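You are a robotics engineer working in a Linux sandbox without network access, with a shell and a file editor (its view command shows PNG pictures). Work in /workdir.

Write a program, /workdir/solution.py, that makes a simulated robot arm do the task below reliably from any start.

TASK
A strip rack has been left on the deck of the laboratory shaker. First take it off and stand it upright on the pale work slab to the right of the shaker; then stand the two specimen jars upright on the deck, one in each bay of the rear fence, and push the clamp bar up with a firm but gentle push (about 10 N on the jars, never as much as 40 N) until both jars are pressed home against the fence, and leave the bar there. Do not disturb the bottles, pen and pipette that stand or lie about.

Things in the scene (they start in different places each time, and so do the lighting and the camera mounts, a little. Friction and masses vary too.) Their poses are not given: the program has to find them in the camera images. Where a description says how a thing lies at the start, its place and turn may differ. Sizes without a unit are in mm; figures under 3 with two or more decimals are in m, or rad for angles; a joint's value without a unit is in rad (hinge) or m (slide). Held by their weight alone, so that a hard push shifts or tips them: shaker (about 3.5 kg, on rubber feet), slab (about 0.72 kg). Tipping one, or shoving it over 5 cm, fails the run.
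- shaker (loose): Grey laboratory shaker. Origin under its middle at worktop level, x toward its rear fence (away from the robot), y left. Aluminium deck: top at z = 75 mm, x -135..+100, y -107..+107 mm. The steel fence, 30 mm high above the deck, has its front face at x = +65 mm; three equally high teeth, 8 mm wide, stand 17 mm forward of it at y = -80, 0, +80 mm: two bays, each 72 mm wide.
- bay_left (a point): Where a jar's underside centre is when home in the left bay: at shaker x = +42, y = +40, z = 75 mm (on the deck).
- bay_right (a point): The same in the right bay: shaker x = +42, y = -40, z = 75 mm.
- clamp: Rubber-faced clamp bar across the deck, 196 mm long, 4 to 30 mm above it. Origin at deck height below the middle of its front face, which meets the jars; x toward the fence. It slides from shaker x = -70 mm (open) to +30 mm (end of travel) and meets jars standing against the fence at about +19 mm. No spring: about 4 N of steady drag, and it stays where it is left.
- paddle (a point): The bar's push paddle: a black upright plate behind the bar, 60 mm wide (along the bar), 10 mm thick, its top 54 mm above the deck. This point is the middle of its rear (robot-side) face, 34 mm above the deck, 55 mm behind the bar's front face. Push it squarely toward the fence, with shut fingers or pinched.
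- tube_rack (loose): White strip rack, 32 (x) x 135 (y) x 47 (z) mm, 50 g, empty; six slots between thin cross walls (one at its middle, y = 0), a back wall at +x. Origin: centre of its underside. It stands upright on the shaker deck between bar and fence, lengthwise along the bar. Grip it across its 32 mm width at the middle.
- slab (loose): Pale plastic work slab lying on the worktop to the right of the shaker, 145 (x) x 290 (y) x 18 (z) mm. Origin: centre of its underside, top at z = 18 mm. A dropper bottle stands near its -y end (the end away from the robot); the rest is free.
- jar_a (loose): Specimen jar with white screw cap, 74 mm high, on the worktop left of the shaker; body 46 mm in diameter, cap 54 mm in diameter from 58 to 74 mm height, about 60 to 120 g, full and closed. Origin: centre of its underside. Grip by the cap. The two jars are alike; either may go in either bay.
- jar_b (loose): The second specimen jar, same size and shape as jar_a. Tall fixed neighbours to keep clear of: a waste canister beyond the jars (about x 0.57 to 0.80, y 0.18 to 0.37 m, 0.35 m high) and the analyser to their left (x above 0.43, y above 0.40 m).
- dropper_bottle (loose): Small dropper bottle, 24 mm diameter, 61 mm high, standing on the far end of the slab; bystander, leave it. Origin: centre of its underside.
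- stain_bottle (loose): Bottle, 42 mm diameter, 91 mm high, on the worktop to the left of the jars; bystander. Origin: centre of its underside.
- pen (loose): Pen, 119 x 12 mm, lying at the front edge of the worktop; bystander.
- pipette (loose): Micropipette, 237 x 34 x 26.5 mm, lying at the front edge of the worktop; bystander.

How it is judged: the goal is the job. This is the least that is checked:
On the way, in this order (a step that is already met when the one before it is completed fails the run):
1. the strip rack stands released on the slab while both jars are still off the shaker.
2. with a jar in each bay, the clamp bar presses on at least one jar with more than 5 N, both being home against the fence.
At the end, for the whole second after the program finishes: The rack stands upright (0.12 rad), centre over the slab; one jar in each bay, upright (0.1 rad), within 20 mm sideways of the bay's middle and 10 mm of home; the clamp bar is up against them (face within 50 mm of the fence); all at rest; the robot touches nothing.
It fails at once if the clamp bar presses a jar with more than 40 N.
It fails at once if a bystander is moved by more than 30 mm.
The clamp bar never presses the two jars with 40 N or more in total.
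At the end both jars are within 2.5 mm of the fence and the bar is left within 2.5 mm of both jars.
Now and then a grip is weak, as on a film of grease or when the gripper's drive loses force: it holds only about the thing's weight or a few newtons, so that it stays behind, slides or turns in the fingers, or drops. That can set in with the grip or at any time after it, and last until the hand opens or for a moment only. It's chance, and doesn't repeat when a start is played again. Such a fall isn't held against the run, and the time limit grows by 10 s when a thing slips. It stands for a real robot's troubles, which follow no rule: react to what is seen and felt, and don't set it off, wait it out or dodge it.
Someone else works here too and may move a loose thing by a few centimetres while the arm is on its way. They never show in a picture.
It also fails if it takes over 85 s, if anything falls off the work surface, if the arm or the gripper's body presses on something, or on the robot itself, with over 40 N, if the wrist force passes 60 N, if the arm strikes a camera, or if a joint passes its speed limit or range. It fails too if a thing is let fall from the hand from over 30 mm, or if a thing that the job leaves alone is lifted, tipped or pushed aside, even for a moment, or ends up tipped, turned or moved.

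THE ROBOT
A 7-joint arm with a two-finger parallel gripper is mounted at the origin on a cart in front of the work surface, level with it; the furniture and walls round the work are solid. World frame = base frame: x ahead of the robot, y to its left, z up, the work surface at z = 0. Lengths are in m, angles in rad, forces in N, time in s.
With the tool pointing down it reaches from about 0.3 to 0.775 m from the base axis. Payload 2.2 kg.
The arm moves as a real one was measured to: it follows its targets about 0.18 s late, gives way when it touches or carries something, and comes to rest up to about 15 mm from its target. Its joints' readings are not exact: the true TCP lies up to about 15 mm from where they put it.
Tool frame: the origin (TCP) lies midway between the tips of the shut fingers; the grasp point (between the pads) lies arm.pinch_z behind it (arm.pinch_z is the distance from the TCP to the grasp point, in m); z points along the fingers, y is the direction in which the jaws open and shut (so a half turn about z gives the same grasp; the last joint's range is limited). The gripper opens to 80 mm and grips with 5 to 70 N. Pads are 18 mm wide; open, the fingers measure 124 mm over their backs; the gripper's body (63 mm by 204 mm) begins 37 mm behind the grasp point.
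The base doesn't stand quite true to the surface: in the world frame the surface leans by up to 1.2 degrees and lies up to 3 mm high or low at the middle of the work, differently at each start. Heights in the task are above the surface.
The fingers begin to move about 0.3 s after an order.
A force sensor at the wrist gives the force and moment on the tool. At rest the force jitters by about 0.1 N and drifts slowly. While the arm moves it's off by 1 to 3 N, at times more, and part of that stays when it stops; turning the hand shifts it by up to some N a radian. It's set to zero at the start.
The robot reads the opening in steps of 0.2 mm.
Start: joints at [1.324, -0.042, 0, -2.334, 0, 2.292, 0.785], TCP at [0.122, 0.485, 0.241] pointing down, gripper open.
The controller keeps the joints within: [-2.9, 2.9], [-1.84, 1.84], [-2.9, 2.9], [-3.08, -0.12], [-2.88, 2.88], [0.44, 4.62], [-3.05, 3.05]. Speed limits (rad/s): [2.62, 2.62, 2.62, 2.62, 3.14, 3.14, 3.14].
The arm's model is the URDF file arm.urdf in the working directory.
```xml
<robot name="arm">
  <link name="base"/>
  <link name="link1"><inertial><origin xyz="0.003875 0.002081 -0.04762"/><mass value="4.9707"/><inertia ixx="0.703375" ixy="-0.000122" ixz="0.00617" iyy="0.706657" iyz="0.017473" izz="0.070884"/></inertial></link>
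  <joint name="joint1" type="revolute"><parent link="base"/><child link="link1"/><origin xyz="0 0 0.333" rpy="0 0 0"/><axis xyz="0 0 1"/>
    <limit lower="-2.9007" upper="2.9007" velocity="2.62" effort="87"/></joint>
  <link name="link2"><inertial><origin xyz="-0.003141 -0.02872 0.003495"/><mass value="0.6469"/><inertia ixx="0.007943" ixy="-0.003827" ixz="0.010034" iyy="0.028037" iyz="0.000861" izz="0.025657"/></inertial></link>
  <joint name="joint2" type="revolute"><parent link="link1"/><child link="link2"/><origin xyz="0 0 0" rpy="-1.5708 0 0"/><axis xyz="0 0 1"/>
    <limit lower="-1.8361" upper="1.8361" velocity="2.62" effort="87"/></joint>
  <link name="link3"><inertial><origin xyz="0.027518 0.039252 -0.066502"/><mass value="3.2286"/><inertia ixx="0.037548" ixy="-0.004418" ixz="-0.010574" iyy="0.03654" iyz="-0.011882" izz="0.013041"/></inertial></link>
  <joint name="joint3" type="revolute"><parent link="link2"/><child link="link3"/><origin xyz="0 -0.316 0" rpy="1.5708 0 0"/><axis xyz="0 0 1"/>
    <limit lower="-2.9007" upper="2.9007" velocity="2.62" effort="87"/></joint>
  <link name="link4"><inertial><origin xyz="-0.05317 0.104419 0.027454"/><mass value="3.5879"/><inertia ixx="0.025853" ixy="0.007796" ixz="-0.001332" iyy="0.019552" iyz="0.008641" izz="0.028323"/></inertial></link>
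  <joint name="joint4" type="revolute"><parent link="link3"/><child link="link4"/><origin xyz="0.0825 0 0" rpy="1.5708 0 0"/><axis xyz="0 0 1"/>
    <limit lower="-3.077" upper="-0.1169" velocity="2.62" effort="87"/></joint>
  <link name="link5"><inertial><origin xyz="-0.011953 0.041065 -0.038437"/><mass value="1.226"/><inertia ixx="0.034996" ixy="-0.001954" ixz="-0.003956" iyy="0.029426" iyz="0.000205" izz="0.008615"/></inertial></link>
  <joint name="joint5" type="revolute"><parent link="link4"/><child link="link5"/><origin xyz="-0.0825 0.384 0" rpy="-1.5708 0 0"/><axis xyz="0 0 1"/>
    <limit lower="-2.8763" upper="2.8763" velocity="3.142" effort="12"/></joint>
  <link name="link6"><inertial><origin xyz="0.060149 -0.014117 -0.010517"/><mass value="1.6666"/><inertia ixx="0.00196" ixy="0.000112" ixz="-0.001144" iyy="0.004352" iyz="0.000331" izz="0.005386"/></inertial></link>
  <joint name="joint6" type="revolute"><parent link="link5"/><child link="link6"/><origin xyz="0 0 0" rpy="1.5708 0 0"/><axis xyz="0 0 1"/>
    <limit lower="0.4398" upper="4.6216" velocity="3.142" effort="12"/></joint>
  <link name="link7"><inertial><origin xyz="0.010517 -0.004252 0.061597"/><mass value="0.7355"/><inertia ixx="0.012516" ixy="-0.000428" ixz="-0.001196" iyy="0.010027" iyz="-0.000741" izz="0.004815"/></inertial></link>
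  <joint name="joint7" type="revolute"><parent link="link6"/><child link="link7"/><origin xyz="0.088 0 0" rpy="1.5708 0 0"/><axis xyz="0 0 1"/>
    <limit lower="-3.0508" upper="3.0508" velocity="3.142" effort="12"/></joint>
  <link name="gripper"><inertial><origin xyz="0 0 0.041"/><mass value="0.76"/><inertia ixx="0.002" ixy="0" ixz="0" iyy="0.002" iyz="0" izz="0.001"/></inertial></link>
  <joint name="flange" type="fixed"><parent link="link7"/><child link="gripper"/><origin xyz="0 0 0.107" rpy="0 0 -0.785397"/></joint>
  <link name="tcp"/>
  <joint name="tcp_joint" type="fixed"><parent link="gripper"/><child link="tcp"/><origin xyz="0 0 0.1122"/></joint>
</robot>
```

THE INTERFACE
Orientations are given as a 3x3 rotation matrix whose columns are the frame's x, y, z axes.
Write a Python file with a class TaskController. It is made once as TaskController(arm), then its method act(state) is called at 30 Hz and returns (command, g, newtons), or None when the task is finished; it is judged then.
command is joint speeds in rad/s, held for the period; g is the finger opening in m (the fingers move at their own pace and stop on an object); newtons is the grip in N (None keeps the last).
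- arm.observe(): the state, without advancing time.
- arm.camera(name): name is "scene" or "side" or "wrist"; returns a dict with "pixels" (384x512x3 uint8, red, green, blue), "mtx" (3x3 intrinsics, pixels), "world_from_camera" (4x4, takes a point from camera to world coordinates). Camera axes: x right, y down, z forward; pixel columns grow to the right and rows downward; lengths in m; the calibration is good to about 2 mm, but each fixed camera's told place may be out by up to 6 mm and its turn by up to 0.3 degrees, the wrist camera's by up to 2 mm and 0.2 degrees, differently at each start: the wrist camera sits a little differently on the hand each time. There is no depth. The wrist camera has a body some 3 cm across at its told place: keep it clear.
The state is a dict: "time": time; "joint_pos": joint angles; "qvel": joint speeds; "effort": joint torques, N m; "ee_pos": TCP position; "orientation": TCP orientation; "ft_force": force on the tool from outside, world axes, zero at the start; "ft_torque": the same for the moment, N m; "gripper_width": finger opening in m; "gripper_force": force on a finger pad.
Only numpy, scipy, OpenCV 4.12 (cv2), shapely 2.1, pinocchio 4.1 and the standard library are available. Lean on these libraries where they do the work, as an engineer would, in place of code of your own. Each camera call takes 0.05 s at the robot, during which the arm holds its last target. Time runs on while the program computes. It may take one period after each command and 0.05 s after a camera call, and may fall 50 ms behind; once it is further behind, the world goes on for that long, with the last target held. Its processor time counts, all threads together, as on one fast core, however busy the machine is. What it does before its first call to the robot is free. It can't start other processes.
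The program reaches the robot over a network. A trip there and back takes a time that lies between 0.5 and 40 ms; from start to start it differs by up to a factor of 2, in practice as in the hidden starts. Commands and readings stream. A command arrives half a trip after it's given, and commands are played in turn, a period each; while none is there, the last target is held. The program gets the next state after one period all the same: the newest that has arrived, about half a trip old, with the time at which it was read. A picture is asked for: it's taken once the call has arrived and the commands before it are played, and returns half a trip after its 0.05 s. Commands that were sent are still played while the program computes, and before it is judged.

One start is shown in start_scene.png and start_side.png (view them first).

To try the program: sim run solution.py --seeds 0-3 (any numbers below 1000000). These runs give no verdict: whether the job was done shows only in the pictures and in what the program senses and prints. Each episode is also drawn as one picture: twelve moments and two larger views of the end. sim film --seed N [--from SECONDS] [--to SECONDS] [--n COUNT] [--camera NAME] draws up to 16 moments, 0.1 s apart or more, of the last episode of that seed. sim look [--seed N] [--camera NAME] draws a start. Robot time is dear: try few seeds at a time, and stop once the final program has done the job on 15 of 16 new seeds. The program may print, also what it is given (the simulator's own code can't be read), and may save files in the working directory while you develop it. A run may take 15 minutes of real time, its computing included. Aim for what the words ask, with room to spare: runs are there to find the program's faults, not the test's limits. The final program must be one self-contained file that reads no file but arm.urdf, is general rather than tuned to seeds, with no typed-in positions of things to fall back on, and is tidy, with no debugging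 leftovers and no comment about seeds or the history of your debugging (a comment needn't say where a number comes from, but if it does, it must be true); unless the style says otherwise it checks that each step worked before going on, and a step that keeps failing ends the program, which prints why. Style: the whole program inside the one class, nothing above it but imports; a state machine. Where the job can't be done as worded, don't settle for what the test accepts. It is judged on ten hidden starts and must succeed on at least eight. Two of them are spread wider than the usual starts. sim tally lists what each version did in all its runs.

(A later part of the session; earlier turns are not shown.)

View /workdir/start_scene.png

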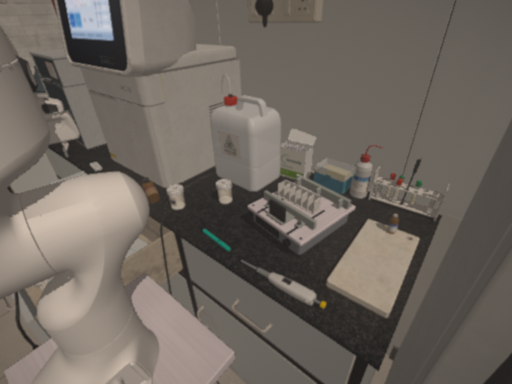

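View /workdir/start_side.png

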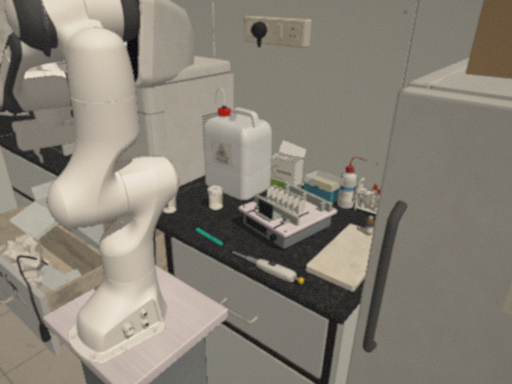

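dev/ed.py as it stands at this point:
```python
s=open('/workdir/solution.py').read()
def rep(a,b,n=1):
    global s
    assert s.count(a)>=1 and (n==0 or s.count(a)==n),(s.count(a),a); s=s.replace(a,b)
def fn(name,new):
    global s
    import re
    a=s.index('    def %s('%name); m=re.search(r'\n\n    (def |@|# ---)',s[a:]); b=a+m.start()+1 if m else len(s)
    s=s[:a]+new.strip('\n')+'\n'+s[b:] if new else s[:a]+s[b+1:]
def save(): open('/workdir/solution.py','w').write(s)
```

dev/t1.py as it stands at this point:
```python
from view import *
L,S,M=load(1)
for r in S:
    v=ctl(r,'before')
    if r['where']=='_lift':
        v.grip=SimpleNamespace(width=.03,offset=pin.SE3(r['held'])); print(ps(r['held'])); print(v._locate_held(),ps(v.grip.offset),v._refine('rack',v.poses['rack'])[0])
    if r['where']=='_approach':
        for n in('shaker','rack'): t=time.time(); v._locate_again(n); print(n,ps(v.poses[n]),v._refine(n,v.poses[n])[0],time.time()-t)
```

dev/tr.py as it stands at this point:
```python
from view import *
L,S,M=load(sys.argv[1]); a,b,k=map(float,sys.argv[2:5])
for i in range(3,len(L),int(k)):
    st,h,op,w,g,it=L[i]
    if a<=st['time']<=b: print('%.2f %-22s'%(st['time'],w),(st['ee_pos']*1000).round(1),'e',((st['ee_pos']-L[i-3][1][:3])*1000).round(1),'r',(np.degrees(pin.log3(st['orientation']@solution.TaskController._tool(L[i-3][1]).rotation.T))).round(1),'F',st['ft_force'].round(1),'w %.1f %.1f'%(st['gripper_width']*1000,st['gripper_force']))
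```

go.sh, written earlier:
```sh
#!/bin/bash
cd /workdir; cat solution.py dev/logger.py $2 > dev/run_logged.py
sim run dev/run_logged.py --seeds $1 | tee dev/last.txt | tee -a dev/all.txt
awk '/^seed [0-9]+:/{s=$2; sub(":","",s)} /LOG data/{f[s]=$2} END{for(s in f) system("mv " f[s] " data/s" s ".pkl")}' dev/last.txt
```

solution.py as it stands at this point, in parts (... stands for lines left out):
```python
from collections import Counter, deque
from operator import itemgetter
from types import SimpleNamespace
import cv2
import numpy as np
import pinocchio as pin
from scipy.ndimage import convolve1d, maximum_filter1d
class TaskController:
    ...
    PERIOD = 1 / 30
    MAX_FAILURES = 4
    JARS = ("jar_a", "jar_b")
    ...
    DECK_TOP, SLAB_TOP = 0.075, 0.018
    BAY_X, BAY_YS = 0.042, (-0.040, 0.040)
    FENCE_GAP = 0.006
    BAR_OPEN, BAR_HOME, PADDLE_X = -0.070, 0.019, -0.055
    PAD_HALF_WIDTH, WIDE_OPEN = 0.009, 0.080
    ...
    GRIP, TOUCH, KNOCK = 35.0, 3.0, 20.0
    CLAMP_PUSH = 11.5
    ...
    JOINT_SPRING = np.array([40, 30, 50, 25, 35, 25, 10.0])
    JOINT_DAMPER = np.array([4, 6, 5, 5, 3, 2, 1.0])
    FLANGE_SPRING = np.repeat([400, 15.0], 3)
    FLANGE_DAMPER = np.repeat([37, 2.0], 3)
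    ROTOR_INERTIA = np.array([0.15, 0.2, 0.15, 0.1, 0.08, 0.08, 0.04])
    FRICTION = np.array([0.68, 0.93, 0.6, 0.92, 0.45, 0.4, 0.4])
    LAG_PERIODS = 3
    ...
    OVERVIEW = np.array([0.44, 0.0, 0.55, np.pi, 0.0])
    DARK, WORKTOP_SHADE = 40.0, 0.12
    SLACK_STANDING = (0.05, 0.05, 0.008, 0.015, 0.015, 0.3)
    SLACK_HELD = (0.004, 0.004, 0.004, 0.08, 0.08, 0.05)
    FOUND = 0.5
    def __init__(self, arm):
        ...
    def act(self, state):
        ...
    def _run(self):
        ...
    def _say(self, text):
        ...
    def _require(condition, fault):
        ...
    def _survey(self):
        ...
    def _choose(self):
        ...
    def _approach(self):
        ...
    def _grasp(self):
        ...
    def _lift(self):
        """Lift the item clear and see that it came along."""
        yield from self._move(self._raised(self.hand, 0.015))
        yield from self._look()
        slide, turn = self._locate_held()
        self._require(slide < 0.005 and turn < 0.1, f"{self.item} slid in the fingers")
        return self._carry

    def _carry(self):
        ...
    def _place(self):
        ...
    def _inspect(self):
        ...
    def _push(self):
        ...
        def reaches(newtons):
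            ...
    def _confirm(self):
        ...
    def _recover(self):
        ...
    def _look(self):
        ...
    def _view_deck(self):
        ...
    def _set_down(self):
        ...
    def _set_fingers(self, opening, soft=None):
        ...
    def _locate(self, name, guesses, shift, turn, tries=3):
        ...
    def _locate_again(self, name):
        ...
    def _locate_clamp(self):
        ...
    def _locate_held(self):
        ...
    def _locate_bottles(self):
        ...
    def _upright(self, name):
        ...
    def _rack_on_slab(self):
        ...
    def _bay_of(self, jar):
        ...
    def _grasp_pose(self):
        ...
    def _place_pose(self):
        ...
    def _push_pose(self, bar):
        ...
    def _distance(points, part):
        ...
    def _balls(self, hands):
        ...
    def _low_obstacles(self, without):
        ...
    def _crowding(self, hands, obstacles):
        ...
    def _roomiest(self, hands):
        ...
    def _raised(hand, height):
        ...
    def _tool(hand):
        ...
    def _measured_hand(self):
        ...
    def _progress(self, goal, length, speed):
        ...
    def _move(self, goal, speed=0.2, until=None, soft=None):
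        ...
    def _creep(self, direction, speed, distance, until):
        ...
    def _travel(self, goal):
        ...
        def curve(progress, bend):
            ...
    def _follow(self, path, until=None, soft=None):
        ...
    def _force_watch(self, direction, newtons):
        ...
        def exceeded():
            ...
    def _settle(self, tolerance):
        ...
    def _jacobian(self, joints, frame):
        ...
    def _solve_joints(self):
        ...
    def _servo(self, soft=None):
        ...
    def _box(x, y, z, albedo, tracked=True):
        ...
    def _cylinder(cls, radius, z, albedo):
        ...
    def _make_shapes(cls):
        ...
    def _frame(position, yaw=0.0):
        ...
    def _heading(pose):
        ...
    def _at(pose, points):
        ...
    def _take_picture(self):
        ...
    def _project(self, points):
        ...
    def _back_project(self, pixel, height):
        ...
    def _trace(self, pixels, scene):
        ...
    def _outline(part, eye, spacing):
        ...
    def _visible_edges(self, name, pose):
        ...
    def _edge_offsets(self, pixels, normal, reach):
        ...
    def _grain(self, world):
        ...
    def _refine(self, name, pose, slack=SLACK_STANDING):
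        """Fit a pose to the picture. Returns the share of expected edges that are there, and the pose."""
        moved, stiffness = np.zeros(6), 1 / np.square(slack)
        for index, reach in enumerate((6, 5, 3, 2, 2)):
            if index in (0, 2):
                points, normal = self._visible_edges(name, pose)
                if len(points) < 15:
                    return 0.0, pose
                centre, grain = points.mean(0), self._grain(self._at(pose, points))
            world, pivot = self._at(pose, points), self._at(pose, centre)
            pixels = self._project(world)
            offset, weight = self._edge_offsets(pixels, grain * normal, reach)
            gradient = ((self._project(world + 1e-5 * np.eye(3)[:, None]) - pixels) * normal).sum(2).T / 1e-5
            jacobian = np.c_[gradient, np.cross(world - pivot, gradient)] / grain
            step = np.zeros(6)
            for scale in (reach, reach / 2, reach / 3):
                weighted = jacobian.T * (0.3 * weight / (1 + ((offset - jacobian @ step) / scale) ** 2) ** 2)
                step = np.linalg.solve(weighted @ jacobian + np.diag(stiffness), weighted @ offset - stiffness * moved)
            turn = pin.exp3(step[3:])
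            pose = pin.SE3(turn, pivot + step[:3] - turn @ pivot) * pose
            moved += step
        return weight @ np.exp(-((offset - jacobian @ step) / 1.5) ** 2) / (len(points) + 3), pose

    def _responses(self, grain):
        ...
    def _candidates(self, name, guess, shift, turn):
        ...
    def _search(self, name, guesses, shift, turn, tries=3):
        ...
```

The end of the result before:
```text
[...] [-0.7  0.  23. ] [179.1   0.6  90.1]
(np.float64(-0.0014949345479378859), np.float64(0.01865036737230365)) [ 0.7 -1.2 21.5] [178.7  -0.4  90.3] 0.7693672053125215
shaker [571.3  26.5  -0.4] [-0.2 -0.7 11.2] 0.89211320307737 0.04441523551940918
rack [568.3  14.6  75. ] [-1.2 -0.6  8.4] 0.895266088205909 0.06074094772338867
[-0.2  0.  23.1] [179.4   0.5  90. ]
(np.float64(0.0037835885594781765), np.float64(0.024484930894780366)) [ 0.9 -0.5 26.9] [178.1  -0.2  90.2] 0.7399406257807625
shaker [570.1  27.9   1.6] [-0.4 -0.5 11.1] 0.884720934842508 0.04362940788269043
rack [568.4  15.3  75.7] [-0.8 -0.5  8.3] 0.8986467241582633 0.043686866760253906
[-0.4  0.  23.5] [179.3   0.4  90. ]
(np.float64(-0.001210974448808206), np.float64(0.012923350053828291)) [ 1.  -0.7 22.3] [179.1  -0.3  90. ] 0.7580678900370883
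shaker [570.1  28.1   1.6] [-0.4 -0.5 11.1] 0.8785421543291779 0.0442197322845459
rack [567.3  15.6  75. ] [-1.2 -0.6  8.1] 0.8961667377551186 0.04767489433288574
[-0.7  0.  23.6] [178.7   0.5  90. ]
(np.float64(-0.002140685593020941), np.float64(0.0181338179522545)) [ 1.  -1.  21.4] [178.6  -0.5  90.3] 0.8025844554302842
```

```bash
cd /workdir/dev; python3 - <<'E'
from ed import *
rep('''        for index, reach in enumerate((6, 5, 3, 2, 2)):
            if index in (0, 2):''','''        for index, reach in enumerate((7, 6, 5, 4, 3, 2, 2)):
            if index in (0, 3):''')
rep("self._raised(self.hand, 0.015))","self._raised(self.hand, 0.016))")
rep("slide < 0.005 and turn < 0.1","slide < 0.007 and turn < 0.12")
save()
E
python3 t1.py; ./go.sh 1
```

```text
shaker [575.5  19.8  -7.1] [-0.2 -1.5 10.7] 0.5777003179191379 0.07281136512756348
rack [568.5  15.4  75.4] [-0.9 -0.7  8.5] 0.8710560515199819 0.08013796806335449
[-0.7  0.  23. ] [179.1   0.6  90.1]
(np.float64(-0.0014962326930201206), np.float64(0.018602326040797406)) [ 0.7 -1.2 21.5] [178.7  -0.4  90.3] 0.769740373418022
shaker [570.1  28.1   1.6] [-0.4 -0.5 11.1] 0.8869277216049878 0.05733633041381836
rack [568.3  14.8  75.3] [-1.1 -0.6  8.3] 0.8895213521749594 0.046900272369384766
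[-0.2  0.  23.1] [179.4   0.5  90. ]
(np.float64(0.003824118403828059), np.float64(0.0305346722244414)) [ 0.6 -0.7 27. ] [177.8  -0.3  90.4] 0.7767068110912388
shaker [570.1  27.9   1.6] [-0.5 -0.5 11.1] 0.8846438232761928 0.05682706832885742
rack [568.4  15.3  75.7] [-0.8 -0.5  8.3] 0.900347299837686 0.054930925369262695
[-0.4  0.  23.5] [179.3   0.4  90. ]
(np.float64(-0.001214634593044328), np.float64(0.012767768913674248)) [ 1.  -0.6 22.3] [179.1  -0.3  90. ] 0.7578384289430755
shaker [570.1  28.1   1.6] [-0.4 -0.5 11.1] 0.8819342021748426 0.05049562454223633
rack [567.3  15.6  75. ] [-1.2 -0.6  8.1] 0.8962697896722028 0.05512237548828125
[-0.7  0.  23.6] [178.7   0.5  90. ]
(np.float64(-0.0021391727478134587), np.float64(0.01814214654562227)) [ 1.  -1.  21.4] [178.6  -0.5  90.3] 0.8027562210526055
seed 1: ran (37.23 s, 1.43 s of it while the program computed)
  peaks (forces smoothed over 0.04 s; joint_speed as a share of its limit): {'wrist_N': 2.78, 'joint_speed': 0.73}
  printed:
     15.0 s  rack placed
     26.5 s  jar_a placed
     30.5 s  grasp failed: the fingers shut to 44 mm on jar_b
     33.7 s  survey failed: jar_b is not to be seen (match 0.42)
     34.7 s  survey failed: jar_b is not to be seen (match 0.43)
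     35.2 s  survey failed: jar_b is not to be seen (match 0.43)
     35.7 s  survey failed: jar_b is not to be seen (match 0.46)
     35.7 s  giving up, as survey keeps failing
    LOG data/r15627959.pkl
seed 1 drawn, picture: /workdir/pics/film_6_1.png
1 run
```

```bash
cd /workdir/dev; python3 view.py 1 "range(12)"; python3 tr.py 1 24 31.5 5
```

View /workdir/pics/o.png

View /workdir/pics/film_6_1.png

```text
0 2.9 _survey None w=80.1 [439.3   0.1 549.2] [180.   -0.1 180. ]
     shaker [0.75] [587.   15.5 -10.1] [-0.6 -0.1  9.9]
     clamp [0.81] [514.6   5.6  66.6] [-0.7 -0.1  9.9]
     slab [0.93] [ 519.2 -334.1    4.1] [-0.4  0.8 89. ]
     rack [0.76 0.64 0.57] [583.9   3.2  66.6] [-0.7 -0.1  7.3]
     jar_a [0.85 0.88 0.85] [537.1 216.6  -1.6] [-0.3 -0.2 -1. ]
     jar_b [0.85 0.84] [447.  214.4  -1.2] [-0.2 -0.3 -8.5]
1 4.9 _approach rack w=80.1 [583.7   3.7 156.4] [180.   -0.   97.4]
     shaker [0.35 0.54] [575.2  20.1  -6.4] [-0.2 -1.6 10.7]
     rack [0.84 0.78 0.84 0.81] [568.3  15.8  75.8] [-0.7 -0.7  8.5]
2 5.7 _approach rack w=80.1 [567.4  17.1 165.5] [180.   -0.   98.6]
     shaker [0.84 0.84] [571.1  28.6   1.9] [-0.2 -0.7 11.3]
     rack [0.66 0.73] [569.1  17.1  77.6] [-0.3  0.   8.2]
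3 9.3 _lift rack w=30.5 [568.8  17.4 120.6] [179.9  -0.   98.2]
     rack [0.78] [567.3  17.   95.8] [-1.   0.2  8.4]
4 11.7 _carry rack w=30.5 [ 511.3 -334.    88.1] [179.9   0.1  88.9]
     slab [0.02 0.93] [ 519.9 -317.4    3.4] [ 0.2  0.8 90.2]
     rack [0.93] [ 510.  -334.2   63.6] [-1.1  0.3 -0.9]
5 15.1 _place rack w=50.4 [ 509.5 -316.1  105.1] [-180.    -0.    90.3]
     slab [0.89 0.89 0.95] [ 504.8 -318.2    3.1] [ 0.4  1.5 90.1]
     rack [0.16 0.93 0.83 0.82] [ 509.1 -319.7   19.7] [-2.   0.9  0.6]
6 17.5 _approach jar_a w=80.1 [536.6 217.5 104.2] [-179.9    0.  -179.7]
     jar_a [0.29 0.91] [531.  234.2   0.9] [-0.8 -0.6  6.5]
7 20.4 _lift jar_a w=52.6 [528.7 234.3  73.6] [ 180.     0.  -179.8]
     jar_a [0.9] [526.4 231.6  20.9] [-1.3 -0.8  6.2]
8 23.4 _carry jar_a w=52.6 [615.3  -1.  169. ] [ 179.9   -0.1 -179.8]
     shaker [0.83 0.82] [574.2  29.8   0.4] [ 0.1 -0.9 11.5]
     jar_a [0.51 0.51 0.36 0.27 0.47 0.32 0.24 0.35 0.34 0.37] [611.8  -4.  116.6] [-1.4 -0.2  6.1]
9 26.5 _place jar_a w=72.5 [619.4   0.3 191.2] [-180.     0.  -179.7]
     shaker [0.81 0.81] [574.7  29.   -0.2] [ 0.1 -0.9 11.4]
     jar_a [0.63 0.63] [617.1  -3.7  78.8] [-1.7 -0.4  5.8]
10 28.1 _approach jar_b w=80.1 [447.4 214.2 105. ] [180.   -0.  165.2]
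     jar_b [0.3  0.82] [444.9 232.2  -5.5] [-0.1 -1.1 -2.1]
11 33.8 _survey jar_b w=63.7 [439.5   0.3 547.4] [-180.    -0.2  180. ]
     shaker [0.74] [586.9  15.6  -9.8] [-0.6 -0.1  9.9]
     clamp [0.82] [514.5   5.8  67.1] [-0.7 -0.1  9.9]
     slab [0.91] [ 519.2 -334.1    4.1] [-0.3  0.8 88.9]
     rack [0.85 0.77] [ 523.5 -334.6   21.8] [-0.8 -0.3 -0.2]
     jar_a [0.79 0.8 ] [440.4 197.7  -1.5] [-0.1 -0.3 -6.6]
24.05 _carry/_move           [619.6   1.3 164.2] e [-0.2  0.8  0.2] r [-0.   0.   0.2] F [ 0.   1.  -0.2] w 52.6 35.0
24.22 _carry/_move           [620.2   0.7 157. ] e [0.4 0.2 1.3] r [-0.1  0.   0.2] F [-0.2  1.   0.7] w 52.6 35.0
24.38 _carry/_move           [619.7   0.7 140.1] e [-0.   0.2 -1.3] r [-0.1  0.1  0.2] F [-0.   0.5 -1.5] w 52.6 35.0
24.55 _place/_set_down       [619.5   0.7 133.1] e [-0.3  0.2 -2.3] r [-0.1  0.1  0.2] F [ 0.   0.8 -0.8] w 52.6 35.0
24.72 _place/_set_down       [620.    0.7 132.7] e [ 0.2  0.2 -0.6] r [-0.1 -0.   0.2] F [ 0.3  1.1 -0.5] w 52.6 35.0
24.88 _place/_set_down       [619.8   0.7 131.3] e [0.  0.2 0.5] r [-0.1  0.   0.1] F [ 0.2  0.7 -0.4] w 52.6 35.0
25.05 _place/_set_down       [620.3   0.6 130.8] e [0.5 0.2 2.4] r [-0.1 -0.1  0.1] F [0.  0.9 1.3] w 52.6 35.0
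25.22 _place/_set_down       [619.8   0.6 131.6] e [0.  0.1 0.8] r [-0.1 -0.   0.1] F [1.9 0.9 0.5] w 52.6 35.0
25.38 _place/_set_down       [619.8   0.4 131.7] e [ 0.1 -0.1  1. ] r [-0.1 -0.   0.1] F [ 0.1  0.9 -0.6] w 53.7 1.1
25.55 _place/_set_down       [619.8   0.  131.7] e [ 0.1 -0.5  1. ] r [-0.1 -0.   0. ] F [ 0.2  0.8 -0.2] w 68.3 0.0
25.72 _place/_move           [619.8  -0.  131.8] e [ 0.1 -0.5  0.7] r [-0.1 -0.   0. ] F [ 0.1  0.9 -0.2] w 72.5 0.0
25.88 _place/_move           [620.5   0.3 138.8] e [ 0.7 -0.2 -2.1] r [-0.  -0.3  0. ] F [ 0.5  1.1 -1.4] w 72.5 0.0
26.05 _place/_move           [620.4   0.3 162.9] e [ 0.6 -0.2 -0.3] r [-0.  -0.2  0. ] F [1.4 0.7 0.7] w 72.5 0.0
26.22 _place/_move           [620.5   0.2 187.2] e [ 0.7 -0.3  3.3] r [-0.  -0.2  0. ] F [0.7 0.8 1.2] w 72.5 0.0
26.38 _place/_look           [619.8   0.3 191.7] e [ 0.  -0.2  1. ] r [-0.  -0.1  0. ] F [-0.2  0.8 -0. ] w 72.5 0.0
26.66 _approach/_travel      [619.4   0.3 191.2] e [-0.3 -0.1  0.5] r [-0. -0.  0.] F [0.3 0.7 0.2] w 72.7 0.0
26.82 _approach/_travel      [616.2   1.6 189.8] e [ 1.3 -0.9  0.4] r [0.  0.2 0. ] F [0.5 0.3 0.7] w 79.6 0.0
26.99 _approach/_travel      [591.2  12.4 181.8] e [ 2.3 -1.9 -0.5] r [0.  0.3 0. ] F [2.1 0.4 1.3] w 79.9 0.0
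27.16 _approach/_travel      [544.5  41.  168.2] e [0.6 0.2 0. ] r [0.  0.2 0. ] F [1.1 0.3 1. ] w 80.1 0.0
27.32 _approach/_travel      [496.1  84.4 149.9] e [-1.2  1.8  0.6] r [0.  0.1 0.1] F [-0.5 -0.4  0.8] w 80.1 0.0
27.49 _approach/_travel      [464.2 133.8 130.2] e [-0.9  0.4  0.1] r [ 0.   0.1 -0. ] F [-1.3  0.4  0.3] w 80.1 0.0
27.66 _approach/_travel      [450.4 178.5 114.5] e [-0.4 -0.9 -0.2] r [ 0.   0.  -0.1] F [-0.1  0.6 -1. ] w 80.1 0.0
27.82 _approach/_travel      [447.7 207.4 106.5] e [0.5 0.  0.4] r [ 0.   0.  -0.1] F [-0.7  1.9  0.5] w 80.1 0.0
27.99 _approach/_look        [447.1 214.8 105.2] e [0.3 0.3 1.2] r [ 0.1  0.  -0. ] F [0.3 1.2 0.3] w 80.1 0.0
28.21 _grasp/_move           [447.2 214.3 104.7] e [ 0.5 -0.3  0.7] r [ 0.   0.  -0.1] F [0.4 0.8 0.2] w 80.1 0.0
28.38 _grasp/_move           [446.2 216.5 102. ] e [-0.2 -0.5  0.7] r [0. 0. 0.] F [ 0.3 -0.1  0.5] w 80.1 0.0
28.54 _grasp/_move           [444.2 225.1  92.4] e [-0.8 -0.2  0.1] r [0. 0. 0.] F [ 0.8 -0.3  0.7] w 80.1 0.0
28.71 _grasp/_move           [443.4 232.6  84.4] e [-0.5  0.8 -0.9] r [0. 0. 0.] F [-0.1  1.  -0.5] w 80.1 0.0
28.88 _grasp/_move           [444.7 232.3  84.4] e [ 0.8 -0.1 -0.3] r [-0.  -0.  -0.1] F [0.4 0.6 0.3] w 80.1 0.0
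29.04 _grasp/_move           [444.7 232.1  84.1] e [ 0.8 -0.3  0.3] r [-0.  -0.  -0.1] F [0.5 0.8 0.5] w 80.1 0.0
29.21 _grasp/_move           [443.9 232.2  75.2] e [ 0.  -0.2  1.6] r [-0. -0. -0.] F [-0.3  1.2  0. ] w 80.1 0.0
29.38 _grasp/_move           [443.2 231.9  57.2] e [-0.7 -0.5 -0.7] r [-0.  0. -0.] F [ 0.   1.6 -0.1] w 80.1 0.0
29.54 _grasp/_settle         [443.7 232.1  48.3] e [-0.1 -0.3 -1.7] r [-0.1  0.1 -0. ] F [ 0.3  0.7 -0.8] w 80.1 0.0
29.71 _grasp/_set_fingers    [445.4 233.   49.3] e [ 1.5  0.6 -0.4] r [ 0.  -0.1 -0. ] F [0.6 0.8 0.3] w 80.1 0.0
29.88 _grasp/_set_fingers    [445.4 233.   49.3] e [ 1.5  0.6 -0.4] r [ 0.  -0.1 -0. ] F [0.2 0.6 0.2] w 80.1 0.0
30.04 _grasp/_set_fingers    [445.4 233.   49.3] e [ 1.5  0.6 -0.4] r [ 0.  -0.1 -0. ] F [0.3 0.6 0.1] w 76.6 0.0
30.21 _grasp/_set_fingers    [445.4 233.   49.3] e [ 1.5  0.6 -0.4] r [ 0.  -0.1 -0. ] F [0.2 0.7 0.1] w 60.9 0.0
30.38 _grasp/_set_fingers    [445.3 233.   49.3] e [ 1.5  0.6 -0.4] r [ 0.  -0.1 -0. ] F [0.5 0.2 0.4] w 44.7 2.4
30.54 _recover/_settle       [444.9 232.8  49. ] e [ 1.1  0.4 -0.7] r [ 0.  -0.1 -0. ] F [ 0.3  0.7 -0.8] w 43.8 45.6
30.71 _recover/_set_fingers  [444.4 232.6  48.7] e [ 0.6  0.2 -1. ] r [-0. -0. -0.] F [ 0.2  0.7 -0.3] w 43.8 45.5
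30.88 _recover/_set_fingers  [444.4 232.6  48.7] e [ 0.6  0.2 -1. ] r [-0. -0. -0.] F [ 0.3  0.8 -0.4] w 43.8 45.5
31.04 _recover/_set_fingers  [444.3 232.5  48.6] e [ 0.4  0.1 -1.1] r [-0.  0. -0.] F [ 0.2  0.9 -0.7] w 49.9 0.4
31.21 _recover/_move         [444.1 232.4  48.6] e [ 0.3  0.  -1.1] r [-0.  0. -0.] F [ 0.2  1.1 -0.5] w 62.8 0.2
31.38 _recover/_move         [443.8 232.3  50.9] e [-0.  -0.1 -1.1] r [ 0.  -0.1 -0. ] F [ 0.3  1.  -0.6] w 63.7 0.3
```

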